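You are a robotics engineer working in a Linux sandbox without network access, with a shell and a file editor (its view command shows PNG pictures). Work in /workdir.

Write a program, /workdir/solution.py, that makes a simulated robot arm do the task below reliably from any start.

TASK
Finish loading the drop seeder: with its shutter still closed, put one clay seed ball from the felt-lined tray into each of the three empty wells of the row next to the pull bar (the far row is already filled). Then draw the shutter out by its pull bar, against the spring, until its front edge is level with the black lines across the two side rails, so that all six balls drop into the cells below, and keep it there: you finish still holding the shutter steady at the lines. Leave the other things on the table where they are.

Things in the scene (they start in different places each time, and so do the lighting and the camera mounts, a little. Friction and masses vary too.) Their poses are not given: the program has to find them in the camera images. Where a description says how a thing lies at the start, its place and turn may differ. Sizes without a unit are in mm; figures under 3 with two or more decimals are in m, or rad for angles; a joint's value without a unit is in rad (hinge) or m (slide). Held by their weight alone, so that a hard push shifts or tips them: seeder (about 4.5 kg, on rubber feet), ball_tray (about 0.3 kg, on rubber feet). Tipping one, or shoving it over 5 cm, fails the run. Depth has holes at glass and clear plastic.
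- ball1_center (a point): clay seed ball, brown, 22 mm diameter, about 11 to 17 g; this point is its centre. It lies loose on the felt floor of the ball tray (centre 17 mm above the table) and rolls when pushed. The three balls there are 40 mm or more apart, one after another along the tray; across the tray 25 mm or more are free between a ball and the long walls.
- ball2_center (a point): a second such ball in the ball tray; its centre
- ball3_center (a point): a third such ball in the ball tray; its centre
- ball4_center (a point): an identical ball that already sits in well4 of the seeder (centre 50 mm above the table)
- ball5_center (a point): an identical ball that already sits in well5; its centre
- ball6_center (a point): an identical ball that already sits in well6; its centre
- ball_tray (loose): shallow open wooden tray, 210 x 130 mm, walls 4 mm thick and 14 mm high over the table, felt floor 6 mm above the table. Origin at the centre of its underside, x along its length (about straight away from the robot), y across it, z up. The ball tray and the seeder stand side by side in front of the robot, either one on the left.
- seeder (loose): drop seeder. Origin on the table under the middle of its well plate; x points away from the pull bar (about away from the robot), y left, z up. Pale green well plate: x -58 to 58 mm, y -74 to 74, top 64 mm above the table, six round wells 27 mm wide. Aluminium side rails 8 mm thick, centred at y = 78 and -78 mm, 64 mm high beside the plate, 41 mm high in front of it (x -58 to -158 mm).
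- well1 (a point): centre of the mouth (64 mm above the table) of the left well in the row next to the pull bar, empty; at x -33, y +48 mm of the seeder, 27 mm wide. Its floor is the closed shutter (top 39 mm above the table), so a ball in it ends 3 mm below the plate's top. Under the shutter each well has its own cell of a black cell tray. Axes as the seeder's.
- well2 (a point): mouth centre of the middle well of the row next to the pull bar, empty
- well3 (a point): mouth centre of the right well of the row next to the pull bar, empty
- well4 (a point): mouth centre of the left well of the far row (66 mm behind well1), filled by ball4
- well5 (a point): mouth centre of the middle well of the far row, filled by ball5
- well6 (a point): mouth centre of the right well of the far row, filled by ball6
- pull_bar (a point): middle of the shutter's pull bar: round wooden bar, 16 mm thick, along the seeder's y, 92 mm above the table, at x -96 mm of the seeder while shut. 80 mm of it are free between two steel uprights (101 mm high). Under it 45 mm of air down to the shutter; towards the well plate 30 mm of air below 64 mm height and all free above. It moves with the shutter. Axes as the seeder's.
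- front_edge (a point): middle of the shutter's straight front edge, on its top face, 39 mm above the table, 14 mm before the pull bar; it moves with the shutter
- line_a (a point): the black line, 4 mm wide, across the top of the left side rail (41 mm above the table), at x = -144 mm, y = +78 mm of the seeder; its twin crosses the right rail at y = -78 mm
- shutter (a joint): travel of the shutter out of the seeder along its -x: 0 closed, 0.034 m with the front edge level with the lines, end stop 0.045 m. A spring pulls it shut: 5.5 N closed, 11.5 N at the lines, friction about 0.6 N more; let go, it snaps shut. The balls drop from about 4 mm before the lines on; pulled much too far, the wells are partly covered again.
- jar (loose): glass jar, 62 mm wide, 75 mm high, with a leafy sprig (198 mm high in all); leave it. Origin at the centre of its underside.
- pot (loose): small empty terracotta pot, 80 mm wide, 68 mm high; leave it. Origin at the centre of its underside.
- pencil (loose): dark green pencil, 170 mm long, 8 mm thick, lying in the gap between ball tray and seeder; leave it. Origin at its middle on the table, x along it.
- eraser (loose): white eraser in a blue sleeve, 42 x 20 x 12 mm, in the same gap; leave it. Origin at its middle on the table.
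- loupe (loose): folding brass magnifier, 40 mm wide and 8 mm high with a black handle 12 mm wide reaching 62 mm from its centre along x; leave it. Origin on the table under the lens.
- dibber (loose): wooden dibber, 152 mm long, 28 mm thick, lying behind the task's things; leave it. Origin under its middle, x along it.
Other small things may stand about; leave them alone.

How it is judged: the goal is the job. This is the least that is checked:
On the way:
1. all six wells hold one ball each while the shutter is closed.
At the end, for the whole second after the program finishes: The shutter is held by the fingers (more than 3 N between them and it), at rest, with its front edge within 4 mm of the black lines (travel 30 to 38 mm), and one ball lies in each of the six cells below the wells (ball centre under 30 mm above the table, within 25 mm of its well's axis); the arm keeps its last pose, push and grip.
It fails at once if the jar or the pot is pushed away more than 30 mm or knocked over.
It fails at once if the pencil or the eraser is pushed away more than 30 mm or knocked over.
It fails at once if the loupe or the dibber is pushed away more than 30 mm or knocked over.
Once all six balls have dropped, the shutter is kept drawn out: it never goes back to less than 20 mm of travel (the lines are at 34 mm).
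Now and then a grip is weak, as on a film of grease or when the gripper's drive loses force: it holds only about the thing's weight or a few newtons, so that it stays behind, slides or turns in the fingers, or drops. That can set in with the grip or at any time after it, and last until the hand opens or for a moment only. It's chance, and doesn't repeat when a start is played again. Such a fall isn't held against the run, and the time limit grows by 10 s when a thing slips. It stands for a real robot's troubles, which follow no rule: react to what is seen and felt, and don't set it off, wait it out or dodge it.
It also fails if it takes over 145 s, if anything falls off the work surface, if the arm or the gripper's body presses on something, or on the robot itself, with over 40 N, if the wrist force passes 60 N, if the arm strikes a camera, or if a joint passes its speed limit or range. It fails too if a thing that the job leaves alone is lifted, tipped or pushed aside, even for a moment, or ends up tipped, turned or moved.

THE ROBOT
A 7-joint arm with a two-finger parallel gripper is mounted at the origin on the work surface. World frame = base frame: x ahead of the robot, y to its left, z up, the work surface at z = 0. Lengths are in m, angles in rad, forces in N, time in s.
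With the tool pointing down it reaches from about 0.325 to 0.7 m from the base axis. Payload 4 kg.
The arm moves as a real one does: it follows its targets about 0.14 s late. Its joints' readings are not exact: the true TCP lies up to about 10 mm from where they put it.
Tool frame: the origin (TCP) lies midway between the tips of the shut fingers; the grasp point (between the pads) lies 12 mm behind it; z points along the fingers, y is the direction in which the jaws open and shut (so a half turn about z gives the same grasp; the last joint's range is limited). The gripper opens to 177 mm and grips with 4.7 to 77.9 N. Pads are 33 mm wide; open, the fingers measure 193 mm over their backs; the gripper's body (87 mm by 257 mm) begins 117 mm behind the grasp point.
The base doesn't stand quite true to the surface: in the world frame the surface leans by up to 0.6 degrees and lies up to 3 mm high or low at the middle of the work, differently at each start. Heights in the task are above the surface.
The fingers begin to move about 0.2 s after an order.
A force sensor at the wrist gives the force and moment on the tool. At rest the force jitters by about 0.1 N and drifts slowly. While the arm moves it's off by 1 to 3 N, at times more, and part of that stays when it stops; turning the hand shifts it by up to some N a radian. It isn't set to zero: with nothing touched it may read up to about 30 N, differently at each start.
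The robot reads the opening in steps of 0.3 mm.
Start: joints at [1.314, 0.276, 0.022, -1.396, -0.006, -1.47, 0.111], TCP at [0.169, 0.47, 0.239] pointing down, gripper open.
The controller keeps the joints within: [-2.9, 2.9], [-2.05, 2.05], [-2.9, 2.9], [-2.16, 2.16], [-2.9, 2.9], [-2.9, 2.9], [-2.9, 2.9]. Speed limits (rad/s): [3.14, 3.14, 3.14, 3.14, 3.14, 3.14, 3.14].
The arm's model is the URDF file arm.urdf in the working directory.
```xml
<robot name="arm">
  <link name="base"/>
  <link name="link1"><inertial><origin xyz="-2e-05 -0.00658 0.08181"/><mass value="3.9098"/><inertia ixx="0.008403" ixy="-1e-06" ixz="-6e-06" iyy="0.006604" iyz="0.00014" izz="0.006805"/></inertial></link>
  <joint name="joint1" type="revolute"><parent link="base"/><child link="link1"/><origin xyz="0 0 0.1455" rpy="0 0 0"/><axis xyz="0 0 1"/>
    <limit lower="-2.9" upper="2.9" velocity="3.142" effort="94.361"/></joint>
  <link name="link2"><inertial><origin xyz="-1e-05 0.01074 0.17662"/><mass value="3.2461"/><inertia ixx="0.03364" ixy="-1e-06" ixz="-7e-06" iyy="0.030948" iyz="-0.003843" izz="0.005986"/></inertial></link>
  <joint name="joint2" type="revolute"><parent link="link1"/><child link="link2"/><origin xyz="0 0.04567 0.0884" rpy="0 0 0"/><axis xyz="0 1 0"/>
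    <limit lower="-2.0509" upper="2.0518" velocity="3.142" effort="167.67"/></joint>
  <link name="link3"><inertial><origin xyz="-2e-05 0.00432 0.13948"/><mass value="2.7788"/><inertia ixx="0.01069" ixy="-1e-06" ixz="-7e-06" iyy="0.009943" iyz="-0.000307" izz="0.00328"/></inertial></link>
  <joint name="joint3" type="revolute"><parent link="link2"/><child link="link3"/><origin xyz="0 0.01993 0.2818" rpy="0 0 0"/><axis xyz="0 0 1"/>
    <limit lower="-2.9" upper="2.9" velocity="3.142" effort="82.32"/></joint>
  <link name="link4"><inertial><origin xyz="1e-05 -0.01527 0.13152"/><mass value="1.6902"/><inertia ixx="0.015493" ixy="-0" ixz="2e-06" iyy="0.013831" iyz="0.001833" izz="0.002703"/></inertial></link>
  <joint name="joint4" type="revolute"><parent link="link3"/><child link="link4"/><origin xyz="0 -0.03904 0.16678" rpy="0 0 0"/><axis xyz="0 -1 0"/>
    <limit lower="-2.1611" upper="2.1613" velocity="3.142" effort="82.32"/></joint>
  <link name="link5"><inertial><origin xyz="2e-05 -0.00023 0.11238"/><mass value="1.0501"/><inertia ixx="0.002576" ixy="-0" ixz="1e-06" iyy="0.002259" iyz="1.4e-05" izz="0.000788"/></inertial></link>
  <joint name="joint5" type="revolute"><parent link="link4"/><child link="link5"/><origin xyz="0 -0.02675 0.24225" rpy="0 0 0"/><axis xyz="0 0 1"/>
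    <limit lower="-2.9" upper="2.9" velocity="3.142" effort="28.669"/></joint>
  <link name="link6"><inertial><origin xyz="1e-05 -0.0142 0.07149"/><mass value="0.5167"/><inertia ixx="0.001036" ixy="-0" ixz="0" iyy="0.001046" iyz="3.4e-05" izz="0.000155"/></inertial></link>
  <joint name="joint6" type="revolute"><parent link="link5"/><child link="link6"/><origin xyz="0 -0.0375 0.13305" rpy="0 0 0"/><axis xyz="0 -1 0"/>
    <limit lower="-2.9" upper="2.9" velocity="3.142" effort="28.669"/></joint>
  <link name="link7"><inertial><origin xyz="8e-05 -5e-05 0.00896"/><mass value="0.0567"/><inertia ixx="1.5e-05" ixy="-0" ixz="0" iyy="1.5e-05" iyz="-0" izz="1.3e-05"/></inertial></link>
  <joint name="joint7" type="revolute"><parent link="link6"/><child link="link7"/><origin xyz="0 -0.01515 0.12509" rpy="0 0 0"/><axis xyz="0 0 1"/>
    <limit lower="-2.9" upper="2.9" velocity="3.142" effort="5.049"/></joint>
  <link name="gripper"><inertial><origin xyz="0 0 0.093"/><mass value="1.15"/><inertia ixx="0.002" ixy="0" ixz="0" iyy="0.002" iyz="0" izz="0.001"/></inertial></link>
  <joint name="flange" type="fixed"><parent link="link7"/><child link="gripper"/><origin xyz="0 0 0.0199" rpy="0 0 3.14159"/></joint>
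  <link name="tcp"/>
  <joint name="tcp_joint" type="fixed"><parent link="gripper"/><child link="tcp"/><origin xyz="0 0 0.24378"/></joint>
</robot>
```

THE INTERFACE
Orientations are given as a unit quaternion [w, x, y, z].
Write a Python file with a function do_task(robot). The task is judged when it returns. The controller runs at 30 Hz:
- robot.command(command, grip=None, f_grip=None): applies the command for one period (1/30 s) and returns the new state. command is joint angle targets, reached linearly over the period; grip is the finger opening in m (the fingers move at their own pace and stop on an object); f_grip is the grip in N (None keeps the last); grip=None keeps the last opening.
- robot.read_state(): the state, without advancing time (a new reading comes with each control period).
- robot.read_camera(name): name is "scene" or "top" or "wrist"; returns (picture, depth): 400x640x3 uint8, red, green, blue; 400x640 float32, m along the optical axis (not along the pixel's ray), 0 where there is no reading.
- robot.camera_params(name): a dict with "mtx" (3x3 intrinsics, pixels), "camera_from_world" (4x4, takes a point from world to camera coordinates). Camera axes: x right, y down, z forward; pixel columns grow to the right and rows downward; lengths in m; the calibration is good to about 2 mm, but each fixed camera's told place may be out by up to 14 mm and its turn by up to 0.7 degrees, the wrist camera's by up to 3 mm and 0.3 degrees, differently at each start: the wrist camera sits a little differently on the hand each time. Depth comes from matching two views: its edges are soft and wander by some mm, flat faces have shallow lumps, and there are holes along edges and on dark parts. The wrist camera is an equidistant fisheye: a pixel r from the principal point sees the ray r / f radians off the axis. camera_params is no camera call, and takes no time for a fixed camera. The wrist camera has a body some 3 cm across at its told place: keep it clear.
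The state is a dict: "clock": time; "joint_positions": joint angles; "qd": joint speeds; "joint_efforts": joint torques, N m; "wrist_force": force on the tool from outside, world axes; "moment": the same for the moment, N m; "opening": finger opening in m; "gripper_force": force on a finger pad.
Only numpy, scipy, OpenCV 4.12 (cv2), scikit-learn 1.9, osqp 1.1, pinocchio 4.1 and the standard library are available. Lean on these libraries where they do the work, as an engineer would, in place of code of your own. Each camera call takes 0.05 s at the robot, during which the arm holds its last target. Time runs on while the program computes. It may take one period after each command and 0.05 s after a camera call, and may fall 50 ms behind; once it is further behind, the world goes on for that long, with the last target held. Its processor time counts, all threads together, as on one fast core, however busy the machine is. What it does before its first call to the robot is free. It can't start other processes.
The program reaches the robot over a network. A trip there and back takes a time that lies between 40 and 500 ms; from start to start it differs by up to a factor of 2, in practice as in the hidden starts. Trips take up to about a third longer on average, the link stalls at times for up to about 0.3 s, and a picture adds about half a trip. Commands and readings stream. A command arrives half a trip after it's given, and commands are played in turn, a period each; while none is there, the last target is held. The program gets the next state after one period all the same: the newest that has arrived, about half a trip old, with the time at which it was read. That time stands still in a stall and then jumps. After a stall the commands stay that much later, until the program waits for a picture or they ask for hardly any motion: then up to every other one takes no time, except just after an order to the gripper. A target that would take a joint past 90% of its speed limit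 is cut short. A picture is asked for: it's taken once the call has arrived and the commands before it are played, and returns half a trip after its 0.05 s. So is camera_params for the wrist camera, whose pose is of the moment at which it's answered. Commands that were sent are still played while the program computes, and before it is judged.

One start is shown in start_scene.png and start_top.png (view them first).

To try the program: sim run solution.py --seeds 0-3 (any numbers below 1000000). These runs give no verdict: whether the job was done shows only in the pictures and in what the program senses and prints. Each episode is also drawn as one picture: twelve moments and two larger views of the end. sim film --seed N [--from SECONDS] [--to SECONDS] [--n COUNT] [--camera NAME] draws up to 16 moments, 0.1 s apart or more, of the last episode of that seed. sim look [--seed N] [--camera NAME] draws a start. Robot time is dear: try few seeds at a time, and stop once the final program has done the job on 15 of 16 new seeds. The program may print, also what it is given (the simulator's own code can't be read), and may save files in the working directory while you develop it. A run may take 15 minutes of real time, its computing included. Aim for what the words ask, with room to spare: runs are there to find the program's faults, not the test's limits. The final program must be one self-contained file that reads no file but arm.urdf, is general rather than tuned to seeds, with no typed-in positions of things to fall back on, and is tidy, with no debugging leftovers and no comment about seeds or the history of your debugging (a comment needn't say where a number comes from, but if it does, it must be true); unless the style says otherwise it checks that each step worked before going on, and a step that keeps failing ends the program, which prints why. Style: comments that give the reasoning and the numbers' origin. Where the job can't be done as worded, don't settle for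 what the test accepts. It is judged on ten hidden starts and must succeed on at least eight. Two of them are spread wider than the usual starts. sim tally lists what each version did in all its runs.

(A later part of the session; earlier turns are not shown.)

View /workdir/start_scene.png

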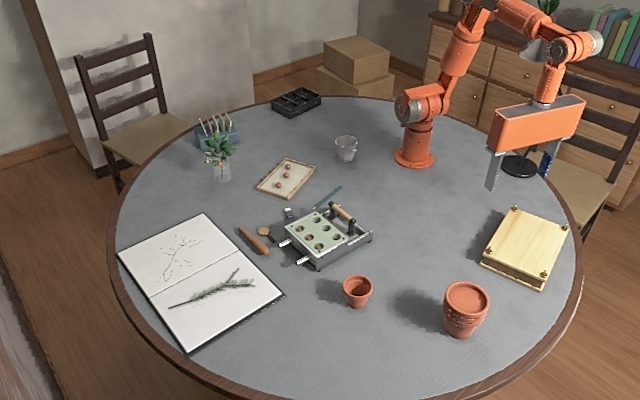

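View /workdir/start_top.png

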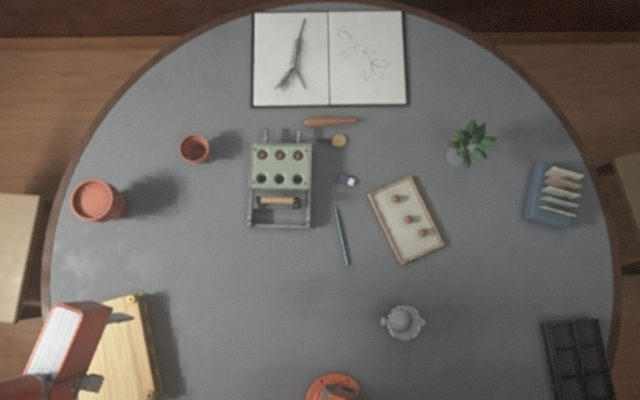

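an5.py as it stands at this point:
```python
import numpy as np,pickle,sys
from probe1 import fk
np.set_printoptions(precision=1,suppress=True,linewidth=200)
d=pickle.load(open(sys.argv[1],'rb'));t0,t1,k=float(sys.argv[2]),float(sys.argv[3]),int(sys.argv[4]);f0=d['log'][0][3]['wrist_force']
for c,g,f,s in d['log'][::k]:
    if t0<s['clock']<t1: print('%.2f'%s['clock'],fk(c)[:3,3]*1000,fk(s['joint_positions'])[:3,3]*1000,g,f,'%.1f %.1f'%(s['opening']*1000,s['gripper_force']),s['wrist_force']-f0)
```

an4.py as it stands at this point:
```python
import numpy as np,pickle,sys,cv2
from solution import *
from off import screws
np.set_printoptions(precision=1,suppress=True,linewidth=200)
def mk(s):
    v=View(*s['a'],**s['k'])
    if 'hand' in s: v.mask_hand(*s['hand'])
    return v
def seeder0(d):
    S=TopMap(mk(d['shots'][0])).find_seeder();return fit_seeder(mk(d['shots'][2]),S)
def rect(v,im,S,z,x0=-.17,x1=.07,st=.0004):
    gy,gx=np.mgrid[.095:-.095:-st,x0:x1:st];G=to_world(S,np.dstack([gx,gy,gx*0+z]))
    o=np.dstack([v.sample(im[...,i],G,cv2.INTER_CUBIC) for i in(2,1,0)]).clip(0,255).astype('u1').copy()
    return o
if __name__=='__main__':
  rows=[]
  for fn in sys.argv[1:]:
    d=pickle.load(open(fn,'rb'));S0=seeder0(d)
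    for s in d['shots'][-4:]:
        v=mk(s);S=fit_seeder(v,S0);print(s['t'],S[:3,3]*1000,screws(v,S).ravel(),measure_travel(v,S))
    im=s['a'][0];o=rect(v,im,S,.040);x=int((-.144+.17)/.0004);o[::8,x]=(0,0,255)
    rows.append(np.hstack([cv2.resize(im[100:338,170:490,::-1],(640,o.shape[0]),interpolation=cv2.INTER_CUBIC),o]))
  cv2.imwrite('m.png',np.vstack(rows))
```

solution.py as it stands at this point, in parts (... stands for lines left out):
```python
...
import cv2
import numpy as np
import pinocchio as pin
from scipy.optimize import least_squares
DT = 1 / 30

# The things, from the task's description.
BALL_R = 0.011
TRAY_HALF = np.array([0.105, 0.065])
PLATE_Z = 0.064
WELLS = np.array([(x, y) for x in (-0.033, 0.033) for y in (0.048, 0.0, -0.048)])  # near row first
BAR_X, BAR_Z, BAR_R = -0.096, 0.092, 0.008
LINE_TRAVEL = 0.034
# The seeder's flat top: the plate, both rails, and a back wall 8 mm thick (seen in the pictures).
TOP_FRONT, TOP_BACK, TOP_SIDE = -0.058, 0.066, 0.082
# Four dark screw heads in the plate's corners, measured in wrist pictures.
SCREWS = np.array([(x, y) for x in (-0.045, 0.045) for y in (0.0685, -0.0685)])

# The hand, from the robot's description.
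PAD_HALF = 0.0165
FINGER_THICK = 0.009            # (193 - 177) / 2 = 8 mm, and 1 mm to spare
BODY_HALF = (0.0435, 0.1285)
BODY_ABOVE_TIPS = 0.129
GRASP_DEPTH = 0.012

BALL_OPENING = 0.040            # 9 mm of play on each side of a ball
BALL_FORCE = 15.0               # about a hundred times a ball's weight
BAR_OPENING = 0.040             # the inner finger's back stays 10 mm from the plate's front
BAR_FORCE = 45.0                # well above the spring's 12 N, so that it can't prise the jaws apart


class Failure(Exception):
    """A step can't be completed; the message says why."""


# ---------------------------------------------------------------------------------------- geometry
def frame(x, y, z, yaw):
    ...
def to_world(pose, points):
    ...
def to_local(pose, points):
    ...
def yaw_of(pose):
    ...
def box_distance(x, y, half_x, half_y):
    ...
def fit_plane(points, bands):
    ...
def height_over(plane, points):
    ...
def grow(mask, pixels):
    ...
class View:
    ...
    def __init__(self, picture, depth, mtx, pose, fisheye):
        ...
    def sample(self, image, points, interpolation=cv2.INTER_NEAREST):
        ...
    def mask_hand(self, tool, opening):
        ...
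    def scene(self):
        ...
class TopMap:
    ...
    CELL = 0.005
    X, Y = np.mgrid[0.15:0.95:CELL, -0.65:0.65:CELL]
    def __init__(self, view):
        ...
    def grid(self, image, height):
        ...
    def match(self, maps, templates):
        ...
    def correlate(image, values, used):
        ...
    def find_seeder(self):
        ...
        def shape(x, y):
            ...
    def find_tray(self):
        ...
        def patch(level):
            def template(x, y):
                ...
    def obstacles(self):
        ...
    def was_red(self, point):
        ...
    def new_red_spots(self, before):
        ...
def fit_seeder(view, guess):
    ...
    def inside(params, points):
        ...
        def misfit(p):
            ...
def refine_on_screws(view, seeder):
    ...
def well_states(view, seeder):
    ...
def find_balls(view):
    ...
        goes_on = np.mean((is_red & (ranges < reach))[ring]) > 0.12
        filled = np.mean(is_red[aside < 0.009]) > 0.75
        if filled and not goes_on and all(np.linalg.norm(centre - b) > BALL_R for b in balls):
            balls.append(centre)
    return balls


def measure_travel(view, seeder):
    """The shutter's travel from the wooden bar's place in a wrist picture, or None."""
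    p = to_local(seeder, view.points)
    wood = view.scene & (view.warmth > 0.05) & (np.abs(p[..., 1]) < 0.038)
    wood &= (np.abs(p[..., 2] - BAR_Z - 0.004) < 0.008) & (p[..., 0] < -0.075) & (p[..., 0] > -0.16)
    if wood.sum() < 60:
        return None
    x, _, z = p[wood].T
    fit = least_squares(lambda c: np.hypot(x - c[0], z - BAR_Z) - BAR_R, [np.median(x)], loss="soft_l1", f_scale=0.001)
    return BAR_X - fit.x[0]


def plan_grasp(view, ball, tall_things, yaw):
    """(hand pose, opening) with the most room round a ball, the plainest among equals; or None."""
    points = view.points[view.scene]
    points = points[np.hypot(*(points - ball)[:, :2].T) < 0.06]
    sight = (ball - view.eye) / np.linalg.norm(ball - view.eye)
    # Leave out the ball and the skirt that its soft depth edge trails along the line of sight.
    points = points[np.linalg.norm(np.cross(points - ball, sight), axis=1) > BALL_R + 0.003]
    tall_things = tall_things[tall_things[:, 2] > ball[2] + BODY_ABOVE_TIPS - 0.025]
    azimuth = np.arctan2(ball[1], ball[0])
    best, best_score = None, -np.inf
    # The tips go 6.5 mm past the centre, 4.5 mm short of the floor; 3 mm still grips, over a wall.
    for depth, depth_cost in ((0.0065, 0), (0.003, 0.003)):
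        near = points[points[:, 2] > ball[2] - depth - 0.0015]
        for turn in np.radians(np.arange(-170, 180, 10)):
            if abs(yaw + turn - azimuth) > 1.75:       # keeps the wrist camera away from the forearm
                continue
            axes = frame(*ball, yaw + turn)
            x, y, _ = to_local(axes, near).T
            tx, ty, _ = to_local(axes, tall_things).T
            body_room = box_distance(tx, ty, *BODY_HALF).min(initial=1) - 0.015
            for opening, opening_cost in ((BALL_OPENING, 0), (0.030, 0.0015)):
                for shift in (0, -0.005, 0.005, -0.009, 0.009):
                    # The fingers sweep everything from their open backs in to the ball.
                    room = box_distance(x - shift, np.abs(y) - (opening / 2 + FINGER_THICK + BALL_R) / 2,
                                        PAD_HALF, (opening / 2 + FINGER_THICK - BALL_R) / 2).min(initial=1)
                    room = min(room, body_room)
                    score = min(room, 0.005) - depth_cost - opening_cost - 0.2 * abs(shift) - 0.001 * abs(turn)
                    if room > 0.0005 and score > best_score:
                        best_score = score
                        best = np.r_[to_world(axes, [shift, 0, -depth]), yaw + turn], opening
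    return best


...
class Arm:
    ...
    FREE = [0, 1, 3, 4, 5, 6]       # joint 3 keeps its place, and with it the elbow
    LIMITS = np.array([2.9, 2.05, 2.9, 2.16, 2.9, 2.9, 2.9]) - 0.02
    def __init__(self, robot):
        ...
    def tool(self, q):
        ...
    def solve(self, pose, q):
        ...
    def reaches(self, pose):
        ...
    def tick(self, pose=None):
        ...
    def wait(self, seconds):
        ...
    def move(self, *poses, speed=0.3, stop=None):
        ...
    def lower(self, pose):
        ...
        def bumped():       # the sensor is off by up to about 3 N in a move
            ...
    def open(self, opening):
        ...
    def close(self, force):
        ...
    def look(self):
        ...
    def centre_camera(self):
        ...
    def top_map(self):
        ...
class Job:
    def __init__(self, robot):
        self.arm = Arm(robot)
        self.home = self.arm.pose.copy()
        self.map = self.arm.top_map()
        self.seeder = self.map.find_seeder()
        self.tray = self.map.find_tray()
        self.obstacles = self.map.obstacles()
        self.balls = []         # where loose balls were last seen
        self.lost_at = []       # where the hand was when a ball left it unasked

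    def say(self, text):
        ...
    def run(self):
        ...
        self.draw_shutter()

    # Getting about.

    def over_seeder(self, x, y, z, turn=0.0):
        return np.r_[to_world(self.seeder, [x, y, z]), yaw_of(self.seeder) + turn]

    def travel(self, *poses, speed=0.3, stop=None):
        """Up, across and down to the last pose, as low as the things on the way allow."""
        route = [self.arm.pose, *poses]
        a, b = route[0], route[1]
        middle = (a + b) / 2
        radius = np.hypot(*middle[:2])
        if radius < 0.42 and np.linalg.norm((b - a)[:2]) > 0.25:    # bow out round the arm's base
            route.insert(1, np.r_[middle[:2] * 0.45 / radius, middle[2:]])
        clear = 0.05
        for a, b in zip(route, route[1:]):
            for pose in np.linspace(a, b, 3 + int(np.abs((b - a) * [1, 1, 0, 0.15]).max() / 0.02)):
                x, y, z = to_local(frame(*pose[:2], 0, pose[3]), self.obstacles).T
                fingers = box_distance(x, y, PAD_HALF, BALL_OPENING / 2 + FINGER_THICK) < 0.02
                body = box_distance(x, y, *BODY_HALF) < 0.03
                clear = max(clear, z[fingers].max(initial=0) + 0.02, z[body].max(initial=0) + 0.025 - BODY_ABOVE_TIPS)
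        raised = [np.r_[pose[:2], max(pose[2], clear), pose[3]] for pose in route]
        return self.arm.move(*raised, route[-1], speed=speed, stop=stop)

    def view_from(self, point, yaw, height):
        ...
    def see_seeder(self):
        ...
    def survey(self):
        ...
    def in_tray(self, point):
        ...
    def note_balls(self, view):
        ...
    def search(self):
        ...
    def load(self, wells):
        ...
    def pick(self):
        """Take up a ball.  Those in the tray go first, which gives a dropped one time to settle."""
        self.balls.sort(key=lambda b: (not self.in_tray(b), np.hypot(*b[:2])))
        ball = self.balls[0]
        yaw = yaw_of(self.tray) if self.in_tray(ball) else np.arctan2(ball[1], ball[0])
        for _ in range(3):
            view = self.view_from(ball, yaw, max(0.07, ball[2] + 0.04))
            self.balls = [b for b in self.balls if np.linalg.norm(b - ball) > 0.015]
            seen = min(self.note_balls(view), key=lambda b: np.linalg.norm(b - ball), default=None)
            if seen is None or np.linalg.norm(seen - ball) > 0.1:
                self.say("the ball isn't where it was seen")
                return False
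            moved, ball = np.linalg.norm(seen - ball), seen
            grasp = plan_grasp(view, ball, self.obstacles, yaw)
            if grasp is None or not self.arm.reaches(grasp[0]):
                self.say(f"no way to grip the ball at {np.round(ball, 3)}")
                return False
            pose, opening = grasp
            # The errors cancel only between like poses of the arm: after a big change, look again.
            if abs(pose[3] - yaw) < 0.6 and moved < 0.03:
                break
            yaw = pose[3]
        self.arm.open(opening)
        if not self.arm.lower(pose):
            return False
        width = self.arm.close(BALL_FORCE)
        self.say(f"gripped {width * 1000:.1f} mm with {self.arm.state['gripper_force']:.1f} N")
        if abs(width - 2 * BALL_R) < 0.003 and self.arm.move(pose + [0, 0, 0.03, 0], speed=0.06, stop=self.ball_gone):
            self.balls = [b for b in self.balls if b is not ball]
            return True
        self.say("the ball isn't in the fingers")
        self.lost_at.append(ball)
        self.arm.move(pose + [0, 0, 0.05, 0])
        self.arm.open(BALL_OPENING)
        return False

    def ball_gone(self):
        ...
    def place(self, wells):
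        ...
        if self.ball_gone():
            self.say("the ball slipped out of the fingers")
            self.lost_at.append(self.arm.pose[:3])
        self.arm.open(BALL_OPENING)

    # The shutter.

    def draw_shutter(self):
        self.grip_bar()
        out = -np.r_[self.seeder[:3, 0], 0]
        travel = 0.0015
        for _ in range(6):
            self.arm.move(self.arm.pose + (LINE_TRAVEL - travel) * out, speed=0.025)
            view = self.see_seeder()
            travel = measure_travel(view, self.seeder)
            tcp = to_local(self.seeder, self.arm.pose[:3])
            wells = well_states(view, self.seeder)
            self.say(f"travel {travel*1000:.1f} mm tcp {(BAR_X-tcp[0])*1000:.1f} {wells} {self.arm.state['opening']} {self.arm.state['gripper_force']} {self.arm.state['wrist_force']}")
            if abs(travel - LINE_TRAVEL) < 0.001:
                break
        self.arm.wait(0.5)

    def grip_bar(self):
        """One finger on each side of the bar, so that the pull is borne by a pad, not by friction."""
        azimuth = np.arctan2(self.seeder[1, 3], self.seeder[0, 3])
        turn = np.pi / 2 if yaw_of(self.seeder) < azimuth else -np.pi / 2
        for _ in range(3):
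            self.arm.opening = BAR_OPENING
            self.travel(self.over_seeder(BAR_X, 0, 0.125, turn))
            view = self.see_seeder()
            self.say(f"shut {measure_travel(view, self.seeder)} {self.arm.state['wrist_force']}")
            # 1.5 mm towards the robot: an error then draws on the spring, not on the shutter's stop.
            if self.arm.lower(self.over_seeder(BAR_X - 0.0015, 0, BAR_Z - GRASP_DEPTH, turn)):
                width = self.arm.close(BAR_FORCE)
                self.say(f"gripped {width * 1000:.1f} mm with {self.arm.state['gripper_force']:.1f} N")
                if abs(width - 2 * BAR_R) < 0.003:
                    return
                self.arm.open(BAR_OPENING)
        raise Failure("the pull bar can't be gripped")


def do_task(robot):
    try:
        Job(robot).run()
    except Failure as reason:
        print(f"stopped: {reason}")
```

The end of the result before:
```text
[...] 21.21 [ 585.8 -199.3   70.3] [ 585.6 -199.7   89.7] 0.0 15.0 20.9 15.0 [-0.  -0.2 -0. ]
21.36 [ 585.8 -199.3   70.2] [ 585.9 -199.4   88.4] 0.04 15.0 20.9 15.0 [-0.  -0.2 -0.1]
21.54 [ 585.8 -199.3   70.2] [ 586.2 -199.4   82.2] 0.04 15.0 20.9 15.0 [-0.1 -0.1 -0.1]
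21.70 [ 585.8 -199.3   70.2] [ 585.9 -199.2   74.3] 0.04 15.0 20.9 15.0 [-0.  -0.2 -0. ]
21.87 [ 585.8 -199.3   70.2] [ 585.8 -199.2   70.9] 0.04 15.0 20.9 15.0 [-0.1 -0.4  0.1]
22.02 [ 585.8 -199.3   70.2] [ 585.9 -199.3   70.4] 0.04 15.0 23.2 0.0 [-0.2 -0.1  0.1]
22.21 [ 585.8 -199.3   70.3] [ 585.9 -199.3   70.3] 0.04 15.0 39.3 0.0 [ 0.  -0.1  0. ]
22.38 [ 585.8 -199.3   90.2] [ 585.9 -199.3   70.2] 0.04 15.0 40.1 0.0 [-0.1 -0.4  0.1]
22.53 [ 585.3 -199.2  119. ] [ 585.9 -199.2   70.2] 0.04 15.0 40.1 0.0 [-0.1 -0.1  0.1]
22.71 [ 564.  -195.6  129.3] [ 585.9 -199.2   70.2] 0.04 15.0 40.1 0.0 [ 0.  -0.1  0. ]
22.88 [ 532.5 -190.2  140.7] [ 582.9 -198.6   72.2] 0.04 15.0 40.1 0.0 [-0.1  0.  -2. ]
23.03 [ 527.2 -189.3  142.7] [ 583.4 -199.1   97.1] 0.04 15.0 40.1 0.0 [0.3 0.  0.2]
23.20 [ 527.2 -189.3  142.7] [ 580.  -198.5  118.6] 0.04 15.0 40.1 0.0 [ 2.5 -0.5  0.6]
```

```bash
cd /workdir; cat > exp1.py <<'E'
import numpy as np
ns0={};exec(open('rec.py').read(),ns0)
def patch(ns,R):
    J=ns['Job'];J.load=lambda s,w:None
    od=J.draw_shutter
    def d(s):
        od(s);a=s.arm
        for f,t in((10,1),(6,1),(45,.7),(4.7,2.5),(45,1.5)):
            a.force=f;a.wait(t)
    J.draw_shutter=d
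def do_task(robot): ns0['run'](robot,patch)
E
sim run exp1.py --seeds 2; python3 an5.py $(ls -t data/r_*|head -1) 14 40 3
```

```text
seed 2: ran (22.97 s, 0.88 s of it while the program computed)
  peaks (forces smoothed over 0.04 s; joint_speed as a share of its limit): {'wrist_N': 13.83, 'joint_speed': 0.46}
  printed:
       7.8 s  shut 0.0001433421991344913 [ -0.44148993  -5.16483351 -19.5337222 ]
      10.2 s  gripped 15.4 mm with 45.0 N
      12.5 s  travel 28.8 mm tcp 34.0 ['empty', 'empty', 'empty', 'empty', 'empty', 'empty'] 0.015372 45.003493759504636 [ 10.20580364   1.11113574 -18.09999679]
      13.9 s  travel 33.5 mm tcp 39.2 ['empty', 'empty', 'empty', 'empty', 'empty', 'empty'] 0.015372 45.00576625956455 [ 10.72541458   1.72770651 -18.95037799]
    data/r_00750.pkl
seed 2 drawn, picture: /workdir/pics/film_9_2.png
1 run
14.12 [427.  283.7  82.2] [432.6 284.2  82.4] 0.0 45.0 15.4 45.0 [11.5  6.8  0.3]
14.21 [427.  283.7  82.2] [432.6 284.2  82.4] 0.0 45.0 15.4 45.0 [11.5  6.7  0.4]
14.32 [427.  283.7  82.2] [432.6 284.2  82.4] 0.0 45.0 15.4 45.0 [11.6  6.9  0.6]
14.42 [427.  283.7  82.2] [432.6 284.2  82.4] 0.0 45.0 15.4 45.0 [11.7  6.8  0.3]
14.52 [427.  283.7  82.2] [432.6 284.2  82.4] 0.0 45.0 15.4 45.0 [11.5  6.8  0.3]
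14.61 [427.  283.7  82.2] [432.5 284.2  82.4] 0.0 10 15.4 45.0 [11.6  6.7  0.5]
14.70 [427.  283.7  82.2] [432.6 284.2  82.4] 0.0 10 15.4 45.0 [11.6  6.8  0.4]
14.80 [427.  283.7  82.2] [432.6 284.2  82.4] 0.0 10 15.4 45.0 [11.5  6.7  0.3]
14.89 [427.  283.7  82.2] [432.6 284.2  82.4] 0.0 10 15.4 45.0 [11.4  6.9  0.3]
15.01 [427.  283.7  82.2] [432.6 283.9  82.3] 0.0 10 15.9 10.0 [10.7  7.4  0.5]
15.12 [427.  283.7  82.2] [432.6 283.9  82.3] 0.0 10 15.9 10.0 [10.6  7.   0.7]
15.21 [427.  283.7  82.2] [432.6 283.9  82.3] 0.0 10 15.9 10.0 [11.   6.9  0.7]
15.31 [427.  283.7  82.2] [432.6 283.9  82.3] 0.0 10 15.9 10.0 [10.9  6.9  0.7]
15.41 [427.  283.7  82.2] [432.6 283.9  82.3] 0.0 10 15.9 10.0 [10.8  6.9  0.8]
15.51 [427.  283.7  82.2] [432.6 283.9  82.3] 0.0 10 15.9 10.0 [10.8  7.   0.8]
15.60 [427.  283.7  82.2] [432.6 283.9  82.3] 0.0 6 15.9 10.0 [10.6  6.9  0.6]
15.69 [427.  283.7  82.2] [432.6 283.9  82.3] 0.0 6 15.9 10.0 [10.8  6.9  0.7]
15.81 [427.  283.7  82.2] [432.6 283.9  82.3] 0.0 6 15.9 10.0 [10.9  6.9  0.5]
15.90 [427.  283.7  82.2] [432.6 283.9  82.3] 0.0 6 15.9 10.0 [10.9  7.   0.6]
16.01 [427.  283.7  82.2] [432.6 283.9  82.3] 0.0 6 15.9 5.9 [10.4  6.6  1.2]
16.12 [427.  283.7  82.2] [432.6 283.9  82.3] 0.0 6 15.9 6.0 [10.6  6.5  1.2]
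16.22 [427.  283.7  82.2] [432.6 283.9  82.3] 0.0 6 15.9 6.0 [10.6  6.6  1. ]
16.32 [427.  283.7  82.2] [432.6 283.9  82.3] 0.0 6 15.9 6.0 [10.6  6.6  0.9]
16.42 [427.  283.7  82.2] [432.6 283.9  82.3] 0.0 6 15.9 6.0 [10.6  6.7  1.2]
16.50 [427.  283.7  82.2] [432.6 283.9  82.3] 0.0 6 15.9 6.0 [10.8  6.6  0.9]
16.61 [427.  283.7  82.2] [432.6 283.9  82.3] 0.0 45 15.9 6.0 [10.6  6.8  0.8]
16.70 [427.  283.7  82.2] [432.6 283.9  82.3] 0.0 45 15.9 6.0 [10.7  6.8  1. ]
16.80 [427.  283.7  82.2] [432.6 283.9  82.3] 0.0 45 15.9 6.0 [10.7  6.6  1.1]
16.90 [427.  283.7  82.2] [432.6 283.9  82.3] 0.0 45 15.9 6.0 [10.7  6.6  1. ]
17.00 [427.  283.7  82.2] [432.6 283.9  82.3] 0.0 45 15.4 45.0 [11.2  6.6  0.6]
17.12 [427.  283.7  82.2] [432.6 283.9  82.3] 0.0 45 15.4 45.0 [11.2  6.9  0.5]
17.21 [427.  283.7  82.2] [432.6 283.9  82.3] 0.0 45 15.4 45.0 [11.1  6.8  0.5]
17.30 [427.  283.7  82.2] [432.6 283.9  82.3] 0.0 4.7 15.4 45.0 [11.   6.8  0.5]
17.41 [427.  283.7  82.2] [432.6 283.9  82.3] 0.0 4.7 15.4 45.0 [11.   6.9  0.5]
17.52 [427.  283.7  82.2] [432.6 283.9  82.3] 0.0 4.7 15.4 45.0 [11.1  6.7  0.7]
17.61 [427.  283.7  82.2] [432.6 283.9  82.3] 0.0 4.7 15.4 45.0 [11.   6.8  0.5]
17.71 [427.  283.7  82.2] [432.4 283.4  82.2] 0.0 4.7 20.7 4.8 [9.6 5.6 0.7]
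17.81 [427.  283.7  82.2] [432.3 283.5  82.2] 0.0 4.7 35.8 4.6 [9.6 5.2 1.7]
17.92 [427.  283.7  82.2] [432.3 283.5  82.2] 0.0 4.7 37.5 4.7 [9.  5.5 2.1]
18.02 [427.  283.7  82.2] [432.3 283.5  82.2] 0.0 4.7 37.5 4.7 [9.  5.5 2.1]
18.12 [427.  283.7  82.2] [432.3 283.5  82.2] 0.0 4.7 37.5 4.7 [9.2 5.5 2.1]
18.21 [427.  283.7  82.2] [432.3 283.5  82.2] 0.0 4.7 37.5 4.7 [9.1 5.5 2.1]
18.31 [427.  283.7  82.2] [432.3 283.5  82.2] 0.0 4.7 37.5 4.7 [9.2 5.7 2.2]
18.38 [427.  283.7  82.2] [432.3 283.5  82.2] 0.0 4.7 37.5 4.7 [9.3 5.4 2.2]
18.51 [427.  283.7  82.2] [432.3 283.5  82.2] 0.0 4.7 37.5 4.7 [9.1 5.6 1.9]
18.62 [427.  283.7  82.2] [432.3 283.5  82.2] 0.0 4.7 37.5 4.7 [9.  5.5 2.1]
18.71 [427.  283.7  82.2] [432.3 283.5  82.2] 0.0 4.7 37.5 4.7 [9.2 5.7 2.2]
18.81 [427.  283.7  82.2] [432.3 283.5  82.2] 0.0 4.7 37.5 4.7 [9.1 5.5 2.2]
18.92 [427.  283.7  82.2] [432.3 283.5  82.2] 0.0 4.7 37.5 4.7 [9.1 5.6 2.2]
18.97 [427.  283.7  82.2] [432.3 283.5  82.2] 0.0 4.7 37.5 4.7 [9.2 5.7 2.1]
18.97 [427.  283.7  82.2] [432.3 283.5  82.2] 0.0 4.7 37.5 4.7 [9.2 5.7 2.1]
19.22 [427.  283.7  82.2] [432.3 283.5  82.2] 0.0 4.7 37.5 4.7 [9.1 5.6 2. ]
19.32 [427.  283.7  82.2] [432.3 283.5  82.2] 0.0 4.7 37.5 4.7 [9.2 5.7 2.3]
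19.41 [427.  283.7  82.2] [432.3 283.5  82.2] 0.0 4.7 37.5 4.7 [9.  5.6 2.1]
19.52 [427.  283.7  82.2] [432.3 283.5  82.2] 0.0 4.7 37.5 4.7 [9.2 5.6 2.2]
19.62 [427.  283.7  82.2] [432.3 283.5  82.2] 0.0 4.7 37.5 4.7 [9.  5.5 2.1]
19.71 [427.  283.7  82.2] [432.3 283.5  82.2] 0.0 4.7 37.5 4.7 [9.1 5.5 2.2]
19.82 [427.  283.7  82.2] [432.3 283.5  82.2] 0.0 45 37.5 4.7 [9.1 5.6 2.1]
19.88 [427.  283.7  82.2] [432.3 283.5  82.2] 0.0 45 37.5 4.7 [9.  5.7 2.3]
20.01 [427.  283.7  82.2] [432.3 283.5  82.2] 0.0 45 37.5 4.7 [9.  5.6 2.1]
20.12 [427.  283.7  82.2] [432.3 283.5  82.2] 0.0 45 37.5 4.7 [9.2 5.6 2.3]
20.20 [427.  283.7  82.2] [432.9 283.4  82.2] 0.0 45 24.4 6.1 [11.4  8.4  1.3]
20.31 [427.  283.7  82.2] [432.8 283.4  82.2] 0.0 45 15.4 45.0 [12.2  5.  -1.1]
20.41 [427.  283.7  82.2] [432.8 283.4  82.2] 0.0 45 15.4 45.0 [10.9  6.4 -0.5]
20.50 [427.  283.7  82.2] [432.8 283.4  82.2] 0.0 45 15.4 45.0 [10.8  6.3 -0.4]
20.61 [427.  283.7  82.2] [432.8 283.4  82.2] 0.0 45 15.4 45.0 [10.9  6.3 -0.3]
20.72 [427.  283.7  82.2] [432.8 283.4  82.2] 0.0 45 15.4 45.0 [10.9  6.3 -0.4]
20.81 [427.  283.7  82.2] [432.8 283.4  82.2] 0.0 45 15.4 45.0 [10.7  6.2 -0.4]
20.91 [427.  283.7  82.2] [432.8 283.4  82.2] 0.0 45 15.4 45.0 [10.7  6.2 -0.4]
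21.01 [427.  283.7  82.2] [432.8 283.4  82.2] 0.0 45 15.4 45.0 [10.9  6.3 -0.4]
21.12 [427.  283.7  82.2] [432.8 283.4  82.2] 0.0 45 15.4 45.0 [10.7  6.2 -0.3]
21.20 [427.  283.7  82.2] [432.8 283.4  82.2] 0.0 45 15.4 45.0 [10.7  6.2 -0.5]
```

```bash
cd /workdir; cat > ed2.py <<'E'
s=open('solution.py').read()
def rep(a,b):
    global s
    assert s.count(a)==1,(s.count(a),a)
    s=s.replace(a,b)
def between(a,b,new):
    global s
    i=s.index(a);j=s.index(b,i);s=s[:i]+new+s[j:]
rep('''LINE_TRAVEL = 0.034
''','''LINE_X, LINE_Y, LINE_Z = -0.144, 0.078, 0.041
LINE_TRAVEL = 0.034
''')
between('def measure_travel','def plan_grasp','''def wells_holding_balls(view, seeder):
    """How many wells show some clay above the shutter; a ball that has half sunk counts too."""
    p = to_local(seeder, view.points[view.scene & (view.redness > 0.06)])
    p = p[(p[:, 2] > 0.045) & (p[:, 2] < 0.068)]
    return sum(np.count_nonzero(np.hypot(*(p[:, :2] - well).T) < BALL_R) > 60 for well in WELLS)


def measure_travel(view, seeder):
    """The shutter's travel in a wrist picture from over the bar, or None if the bar isn't seen.

    The wooden bar shows in any light, unlike the steel front edge 14 mm before it.  It is measured
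    against the black line on the camera's side, both by colour, which is sharper than depth.
    """
    side = np.sign(to_local(seeder, view.eye)[1])

    def profile(image, xs, ys, z):
        x, y = np.meshgrid(xs, side * ys)
        points = to_world(seeder, np.dstack([x, y, np.full_like(x, z)]))
        return np.median(view.sample(image, points, cv2.INTER_LINEAR), axis=0)

    raised = grow(view.scene & (to_local(seeder, view.points)[..., 2] > 0.075), 3)
    xs = np.arange(-0.16, -0.075, 0.0002)
    wood = profile(view.warmth * raised, xs, np.linspace(0.022, 0.035, 12), BAR_Z)     # beside the pads
    across = xs[wood > wood.max() / 2]
    if wood.max() < 0.05 or abs(np.ptp(across) - 2 * BAR_R) > 0.004:
        return None
    travel = BAR_X - (across[0] + across[-1]) / 2

    xs = np.arange(-0.006, 0.0061, 0.0002)
    rail = profile(view.brightness, LINE_X + xs, LINE_Y + np.linspace(-0.002, 0.002, 5), LINE_Z)
    dark = np.maximum(0.7 * min(rail[0], rail[-1]) - rail, 0)
    # Where the rail mirrors something dark the line is lost, and the plate alone has to place it.
    return travel + np.average(xs, weights=dark) if dark.any() else travel


''')
between('    def travel(self','    # Seeing.','''    def clear_height(self, route):
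        """The lowest height of the tips at which fingers and body pass over all on a route."""
        clear = 0.05
        for a, b in zip(route, route[1:]):
            for pose in np.linspace(a, b, 3 + int(np.abs((b - a) * [1, 1, 0, 0.15]).max() / 0.02)):
                x, y, z = to_local(frame(*pose[:2], 0, pose[3]), self.obstacles).T
                # The margins cover the top map's error of about a centimetre.
                fingers = box_distance(x, y, PAD_HALF, BALL_OPENING / 2 + FINGER_THICK) < 0.02
                body = box_distance(x, y, *BODY_HALF) < 0.03
                clear = max(clear, z[fingers].max(initial=0) + 0.02,
                            z[body].max(initial=0) + 0.025 - BODY_ABOVE_TIPS)
        return clear

    def travel(self, *poses, speed=0.3, stop=None):
        """Up, across and down to the last pose, as low as the things on the way allow."""
        route = [self.arm.pose, *poses]
        middle = (route[0] + route[1]) / 2
        radius = np.hypot(*middle[:2])
        if radius < 0.42 and np.linalg.norm((route[1] - route[0])[:2]) > 0.25:     # bow out round the base
            route.insert(1, np.r_[middle[:2] * 0.45 / radius, middle[2:]])
        clear = self.clear_height(route)
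        raised = [np.r_[pose[:2], max(pose[2], clear), pose[3]] for pose in route]
        return self.arm.move(*raised, route[-1], speed=speed, stop=stop)

    def view_from(self, point, yaw, height):
        """A picture with the point 45 mm ahead of the fingers, where they hide nothing round it.

        The hand stays high enough to go on to the point, and to turn a little on the way.
        """
        pose = np.r_[to_world(frame(*point[:2], 0, yaw), [-0.045, 0, height]), yaw]
        onward = [pose, np.r_[point[:2], height, yaw - SMALL_TURN], np.r_[point[:2], height, yaw + SMALL_TURN]]
        pose[2] = max(height, self.clear_height(onward))
        for radius in np.linspace(np.hypot(*pose[:2]), 0.55, 12):
            pose[:2] *= radius / np.hypot(*pose[:2])
            if self.arm.reaches(pose):
                break
        self.travel(pose)
        return self.arm.look()

''')
rep("if abs(pose[3] - yaw) < 0.6 and moved < 0.03:\n                break\n            yaw = pose[3]\n",
"if abs(pose[3] - yaw) < SMALL_TURN and moved < 0.03:\n                break\n            yaw = pose[3]\n        else:\n            self.say(\"the ball won't keep still\")\n            return False\n")
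rep('''BAR_FORCE = 45.0                # well above the spring's 12 N, so that it can't prise the jaws apart
''','''BAR_FORCE = 45.0                # the spring's 12 N prise the jaws apart at under 6 N a pad
ARM_GIVE = 0.005                # the arm yields 5 to 7.5 mm to the spring at the lines (measured)
SMALL_TURN = 0.6                # the most the hand may turn between seeing a ball and gripping it
''')
between('    def draw_shutter','def do_task','''    def draw_shutter(self):
        for _ in range(4):
            if self.grip_bar() and self.pull():
                return
            # Lead the shutter home before letting go; opening the hand also ends a weak grip.
            if self.arm.opening < BAR_OPENING:
                self.arm.move(self.bar_grip, speed=0.04)
                self.arm.open(BAR_OPENING)
        raise Failure("the shutter can't be drawn out and held")

    def grip_bar(self):
        """One finger on each side of the bar, so that the pull is borne by a pad, not by friction."""
        azimuth = np.arctan2(self.seeder[1, 3], self.seeder[0, 3])
        turn = np.pi / 2 if yaw_of(self.seeder) < azimuth else -np.pi / 2
        self.arm.opening = BAR_OPENING
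        self.travel(self.over_seeder(BAR_X, 0, 0.125, turn))
        self.see_seeder()
        # A little towards the robot: an error then draws on the spring, not on the shutter's stop.
        self.bar_grip = self.over_seeder(BAR_X - 0.0015, 0, BAR_Z - GRASP_DEPTH, turn)
        return self.arm.lower(self.bar_grip) and self.grips(2 * BAR_R, BAR_FORCE)

    def bar_loose(self):
        return abs(self.arm.state["opening"] - 2 * BAR_R) > 0.003

    def pull(self):
        """Draw the shutter to the lines, correcting by sight.  False if the grip gives way."""
        out = -np.r_[self.seeder[:3, 0], 0]
        lined_up = self.over_seeder(BAR_X - LINE_TRAVEL - ARM_GIVE, 0, 0)
        step = (lined_up - self.arm.pose) @ out
        for _ in range(8):
            self.arm.move(self.arm.pose + step * out, speed=0.025, stop=self.bar_loose)
            view = None if self.bar_loose() else self.see_seeder()
            if self.bar_loose():
                self.say("the grip on the bar gave way")
                return False
            travel = measure_travel(view, self.seeder)
            if travel is None:      # the bar is between the pads, so the joint readings place it too
                travel = BAR_X - to_local(self.seeder, self.arm.tool(self.arm.state["joint_positions"])[:3, 3])[0]
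            left = wells_holding_balls(view, self.seeder)
            self.say(f"shutter at {travel * 1000:.1f} mm, {left} balls left in the wells")
            step = LINE_TRAVEL - travel
            if abs(step) < 0.001:
                if left == 0:
                    self.say("all six balls have dropped; holding the shutter at the lines")
                    return True
                step += 0.003       # a ball hangs on the edge of its hole: go a little past, then back
        raise Failure("the shutter won't come to the lines with all balls dropped")


''')
rep('''        width = self.arm.close(BALL_FORCE)
        self.say(f"gripped {width * 1000:.1f} mm with {self.arm.state['gripper_force']:.1f} N")
        if abs(width - 2 * BALL_R) < 0.003 and self.arm.move(pose + [0, 0, 0.03, 0], speed=0.06, stop=self.ball_gone):
''','''        lifted = pose + [0, 0, 0.03, 0]
        if self.grips(2 * BALL_R, BALL_FORCE) and self.arm.move(lifted, speed=0.06, stop=self.ball_gone):
''')
rep('''        self.say("the ball isn't in the fingers")
        self.lost_at.append(ball)
        self.arm.move(pose + [0, 0, 0.05, 0])
        self.arm.open(BALL_OPENING)
        return False
''','''        self.say("the ball wasn't taken up")
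        self.lost_at.append(ball)
        self.arm.open(opening)
        return False

    def grips(self, width, force):
        """Shut the jaws; True if they stop on a thing of this width and press it firmly."""
        opening = self.arm.close(force)
        felt = self.arm.state["gripper_force"]
        self.say(f"gripped {opening * 1000:.1f} mm with {felt:.1f} N")
        return abs(opening - width) < 0.003 and felt > force / 2
''')
rep('''        self.lost_at = []       # where the hand was when a ball left it unasked
''','''        self.lost_at = []       # where the hand was when a ball left it unasked
        self.bar_grip = None    # the hand's pose on the bar of the shut shutter
''')
open('solution.py','w').write(s)
E
python3 ed2.py; cat > an6.py <<'E'
from an4 import *
for fn in sys.argv[1:]:
    d=pickle.load(open(fn,'rb'));S0=seeder0(d)
    for s in d['shots'][-4:]:
        v=mk(s);S=fit_seeder(v,S0)
        if S is None: continue
        side=np.sign(to_local(S,v.eye)[1]);xs=np.arange(-.155,-.125,.001)
        def pr(y,z):
            x,y=np.meshgrid(xs,side*y);return np.median(v.sample(v.brightness,to_world(S,np.dstack([x,y,x*0+z])),cv2.INTER_LINEAR),axis=0)
        print(s['t'],measure_travel(v,S),wells_holding_balls(v,S),(BAR_X-to_local(S,s['hand'][0][:3,3])[0])*1000)
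    print(xs*1000);print((pr(np.linspace(.076,.08,5),.041)*100).astype(int));print((pr(np.linspace(.06,.068,5),.039)*100).astype(int))
E
python3 an6.py data/r_*
```

```text
4.75 None 3 -38.5924986170567
7.8333 -0.00017943815104368242 3 3.0079355607766924
12.4917 0.02842021087461361 0 28.968282835363443
13.9083 0.03298711715192306 0 33.56475489247254
[-155. -154. -153. -152. -151. -150. -149. -148. -147. -146. -145. -144. -143. -142. -141. -140. -139. -138. -137. -136. -135. -134. -133. -132. -131. -130. -129. -128. -127. -126.]
[126 126 127 128 128 129 130 134 127  82  48  51  78 116 133 133 132 132 131 131 131 131 131 132 132 133 134 134 135 135]
[ 69  71  71  73  75  75  57  31  11   5   4  31  82 103 105 102 101 103 102 102 102 102 102 104 105 106 105 105 105 103]
54.7 -0.0010421515397051983 5 3.472132031627384
59.4333 0.02847128083529343 0 27.013018679874225
60.9 0.03440435248316055 0 32.877220892641475
62.3583 0.03565673560139802 0 34.29122176288158
[-155. -154. -153. -152. -151. -150. -149. -148. -147. -146. -145. -144. -143. -142. -141. -140. -139. -138. -137. -136. -135. -134. -133. -132. -131. -130. -129. -128. -127. -126.]
[129 131 129 129 130 131 131 132 134 135 121  86  61  61  94 130 138 135 134 133 133 133 134 134 134 134 134 134 134 134]
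[ 57  77  89  89  88  88  87  84  59  35  54 100 123 123 121 119 119 118 118 118 118 119 119 120 120 119 120 120 120 119]
48.5083 None 6 -26.30310171216378
51.4583 -0.000573794474913701 5 2.8745147781142624
55.8167 0.025444552066535408 0 26.194972551957463
57.1083 0.031969766139557834 0 32.90919292930614
[-155. -154. -153. -152. -151. -150. -149. -148. -147. -146. -145. -144. -143. -142. -141. -140. -139. -138. -137. -136. -135. -134. -133. -132. -131. -130. -129. -128. -127. -126.]
[147 146 146 146 145 146 149 150 124  75  46  47  92 137 149 148 147 146 146 147 147 148 149 149 150 151 151 150 149 148]
[125 120  98  87  83  71  41  13   8   7   5  20  74 112 116 113 111 110 109 109 109 109 108 107 107 108 110 110 110 110]
```

```bash
cd /workdir; cat > exp2.py <<'E'
import numpy as np
ns0={};exec(open('rec.py').read(),ns0)
PLAN=eval(open('plan.txt').read())
def patch(ns,R):
    J=ns['Job'];op=J.place;oc=R.command;S=dict(job=None,n=0,left=0,trig=None)
    key=int(abs(R.read_state()['wrist_force'][0])*10)%len(PLAN);plan=list(PLAN[key])
    def place(s,w):
        S['job']=s;S['trig']=plan.pop(0) if plan else None;op(s,w);S['trig']=None
    def cmd(c,g=None,f=None):
        j=S['job']
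        if S['trig'] is not None:
            p=ns['to_local'](j.seeder,j.arm.pose[:3])
            if abs(p[1])<S['trig']: S['trig']=None;S['left']=8;print('   TEST DROP at',j.arm.pose.round(3),p.round(3))
        if S['left']>0: S['left']-=1;g=.03
        return oc(c,g,f)
    J.place=place;R.command=cmd
    on=J.note_balls
    def nb(s,v):
        r=on(s,v);print('      see',[np.round(b*1000).astype(int).tolist() for b in r]);return r
    J.note_balls=nb
    J.draw_shutter=lambda s:None
def do_task(robot): ns0['run'](robot,patch)
E
echo "[[.26,None,.075]]" > plan.txt; sim run exp2.py --seeds 3-4
```

```text
seed 3: ran (66.38 s, 2.46 s of it while the program computed)
  peaks (forces smoothed over 0.04 s; joint_speed as a share of its limit): {'wrist_N': 3.24, 'joint_speed': 0.41}
  printed:
          see []
          see [[498, 284, 17], [429, 311, 16], [407, 263, 15]]
          see [[498, 285, 18], [429, 312, 17], [406, 264, 16]]
      13.9 s  gripped 20.9 mm with 15.0 N
       TEST DROP at [ 0.523 -0.035  0.089  0.056] [-0.064  0.259  0.092]
      18.0 s  the ball slipped out of the fingers
          see [[542, -88, 8]]
      21.0 s  wells: empty empty empty ball ball ball
          see [[497, 286, 17], [549, -89, 9], [428, 313, 16]]
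      27.2 s  gripped 20.9 mm with 15.0 N
          see [[545, -88, 8]]
      37.5 s  wells: empty empty ball ball ball ball
          see [[497, 285, 17], [548, -88, 11]]
      43.6 s  gripped 20.9 mm with 15.0 N
       TEST DROP at [ 0.584 -0.22   0.089  0.009] [-0.006  0.074  0.09 ]
      49.5 s  the ball slipped out of the fingers
          see [[545, -89, 8]]
      52.4 s  wells: empty ball ball ball ball ball
          see [[544, -87, 9]]
      57.5 s  gripped 20.9 mm with 15.0 N
          see []
      64.6 s  wells: ball ball ball ball ball ball
    data/r_06413.pkl
seed 4: ran (53.2 s, 2.41 s of it while the program computed)
  peaks (forces smoothed over 0.04 s; joint_speed as a share of its limit): {'wrist_N': 2.68, 'joint_speed': 0.4}
  printed:
          see [[608, -258, 21], [556, -281, 23], [488, -283, 23]]
          see [[602, -255, 18], [550, -280, 19], [483, -282, 20]]
       9.6 s  gripped 20.9 mm with 15.0 N
       TEST DROP at [ 0.495 -0.071  0.089  0.006] [-0.021 -0.257  0.085]
      12.8 s  the ball slipped out of the fingers
          see [[606, -254, 23], [555, -280, 22], [505, -61, 14]]
      15.3 s  wells: empty empty empty ball ball ball
          see [[602, -256, 19], [550, -280, 19], [501, -62, 11]]
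      20.4 s  gripped 20.9 mm with 15.0 N
          see [[606, -257, 23], [505, -62, 15]]
      28.5 s  wells: ball empty empty ball ball ball
          see [[602, -256, 19]]
      33.5 s  gripped 20.9 mm with 15.0 N
       TEST DROP at [0.498 0.111 0.091 0.064] [-0.006 -0.075  0.088]
      38.1 s  the ball slipped out of the fingers
          see [[505, -61, 15]]
      40.5 s  wells: ball ball empty ball ball ball
          see [[503, -61, 12]]
      45.0 s  gripped 20.9 mm with 15.0 N
          see []
      51.6 s  wells: ball ball ball ball ball ball
    data/r_15524.pkl
seed 3 drawn, picture: /workdir/pics/film_11_3.png
seed 4 drawn, picture: /workdir/pics/film_11_4.png
2 run
```

View /workdir/pics/film_11_3.png

```bash
cd /workdir; cat > an7.py <<'E'
import pickle,sys,cv2,numpy as np
d=pickle.load(open(sys.argv[1],'rb'));sh=d['shots'][int(sys.argv[2]):][:20];ims=[]
for s in sh:
    im=s['a'][0][20:320,120:520,::-1].copy();cv2.putText(im,'%.1f'%s['t'],(5,20),0,.6,(0,255,255),2);ims.append(im)
while len(ims)%4: ims.append(ims[0]*0)
cv2.imwrite('m.png',np.vstack([np.hstack(ims[i:i+4]) for i in range(0,len(ims),4)]))
E
python3 an7.py data/r_06413.pkl 2
```

View /workdir/m.png

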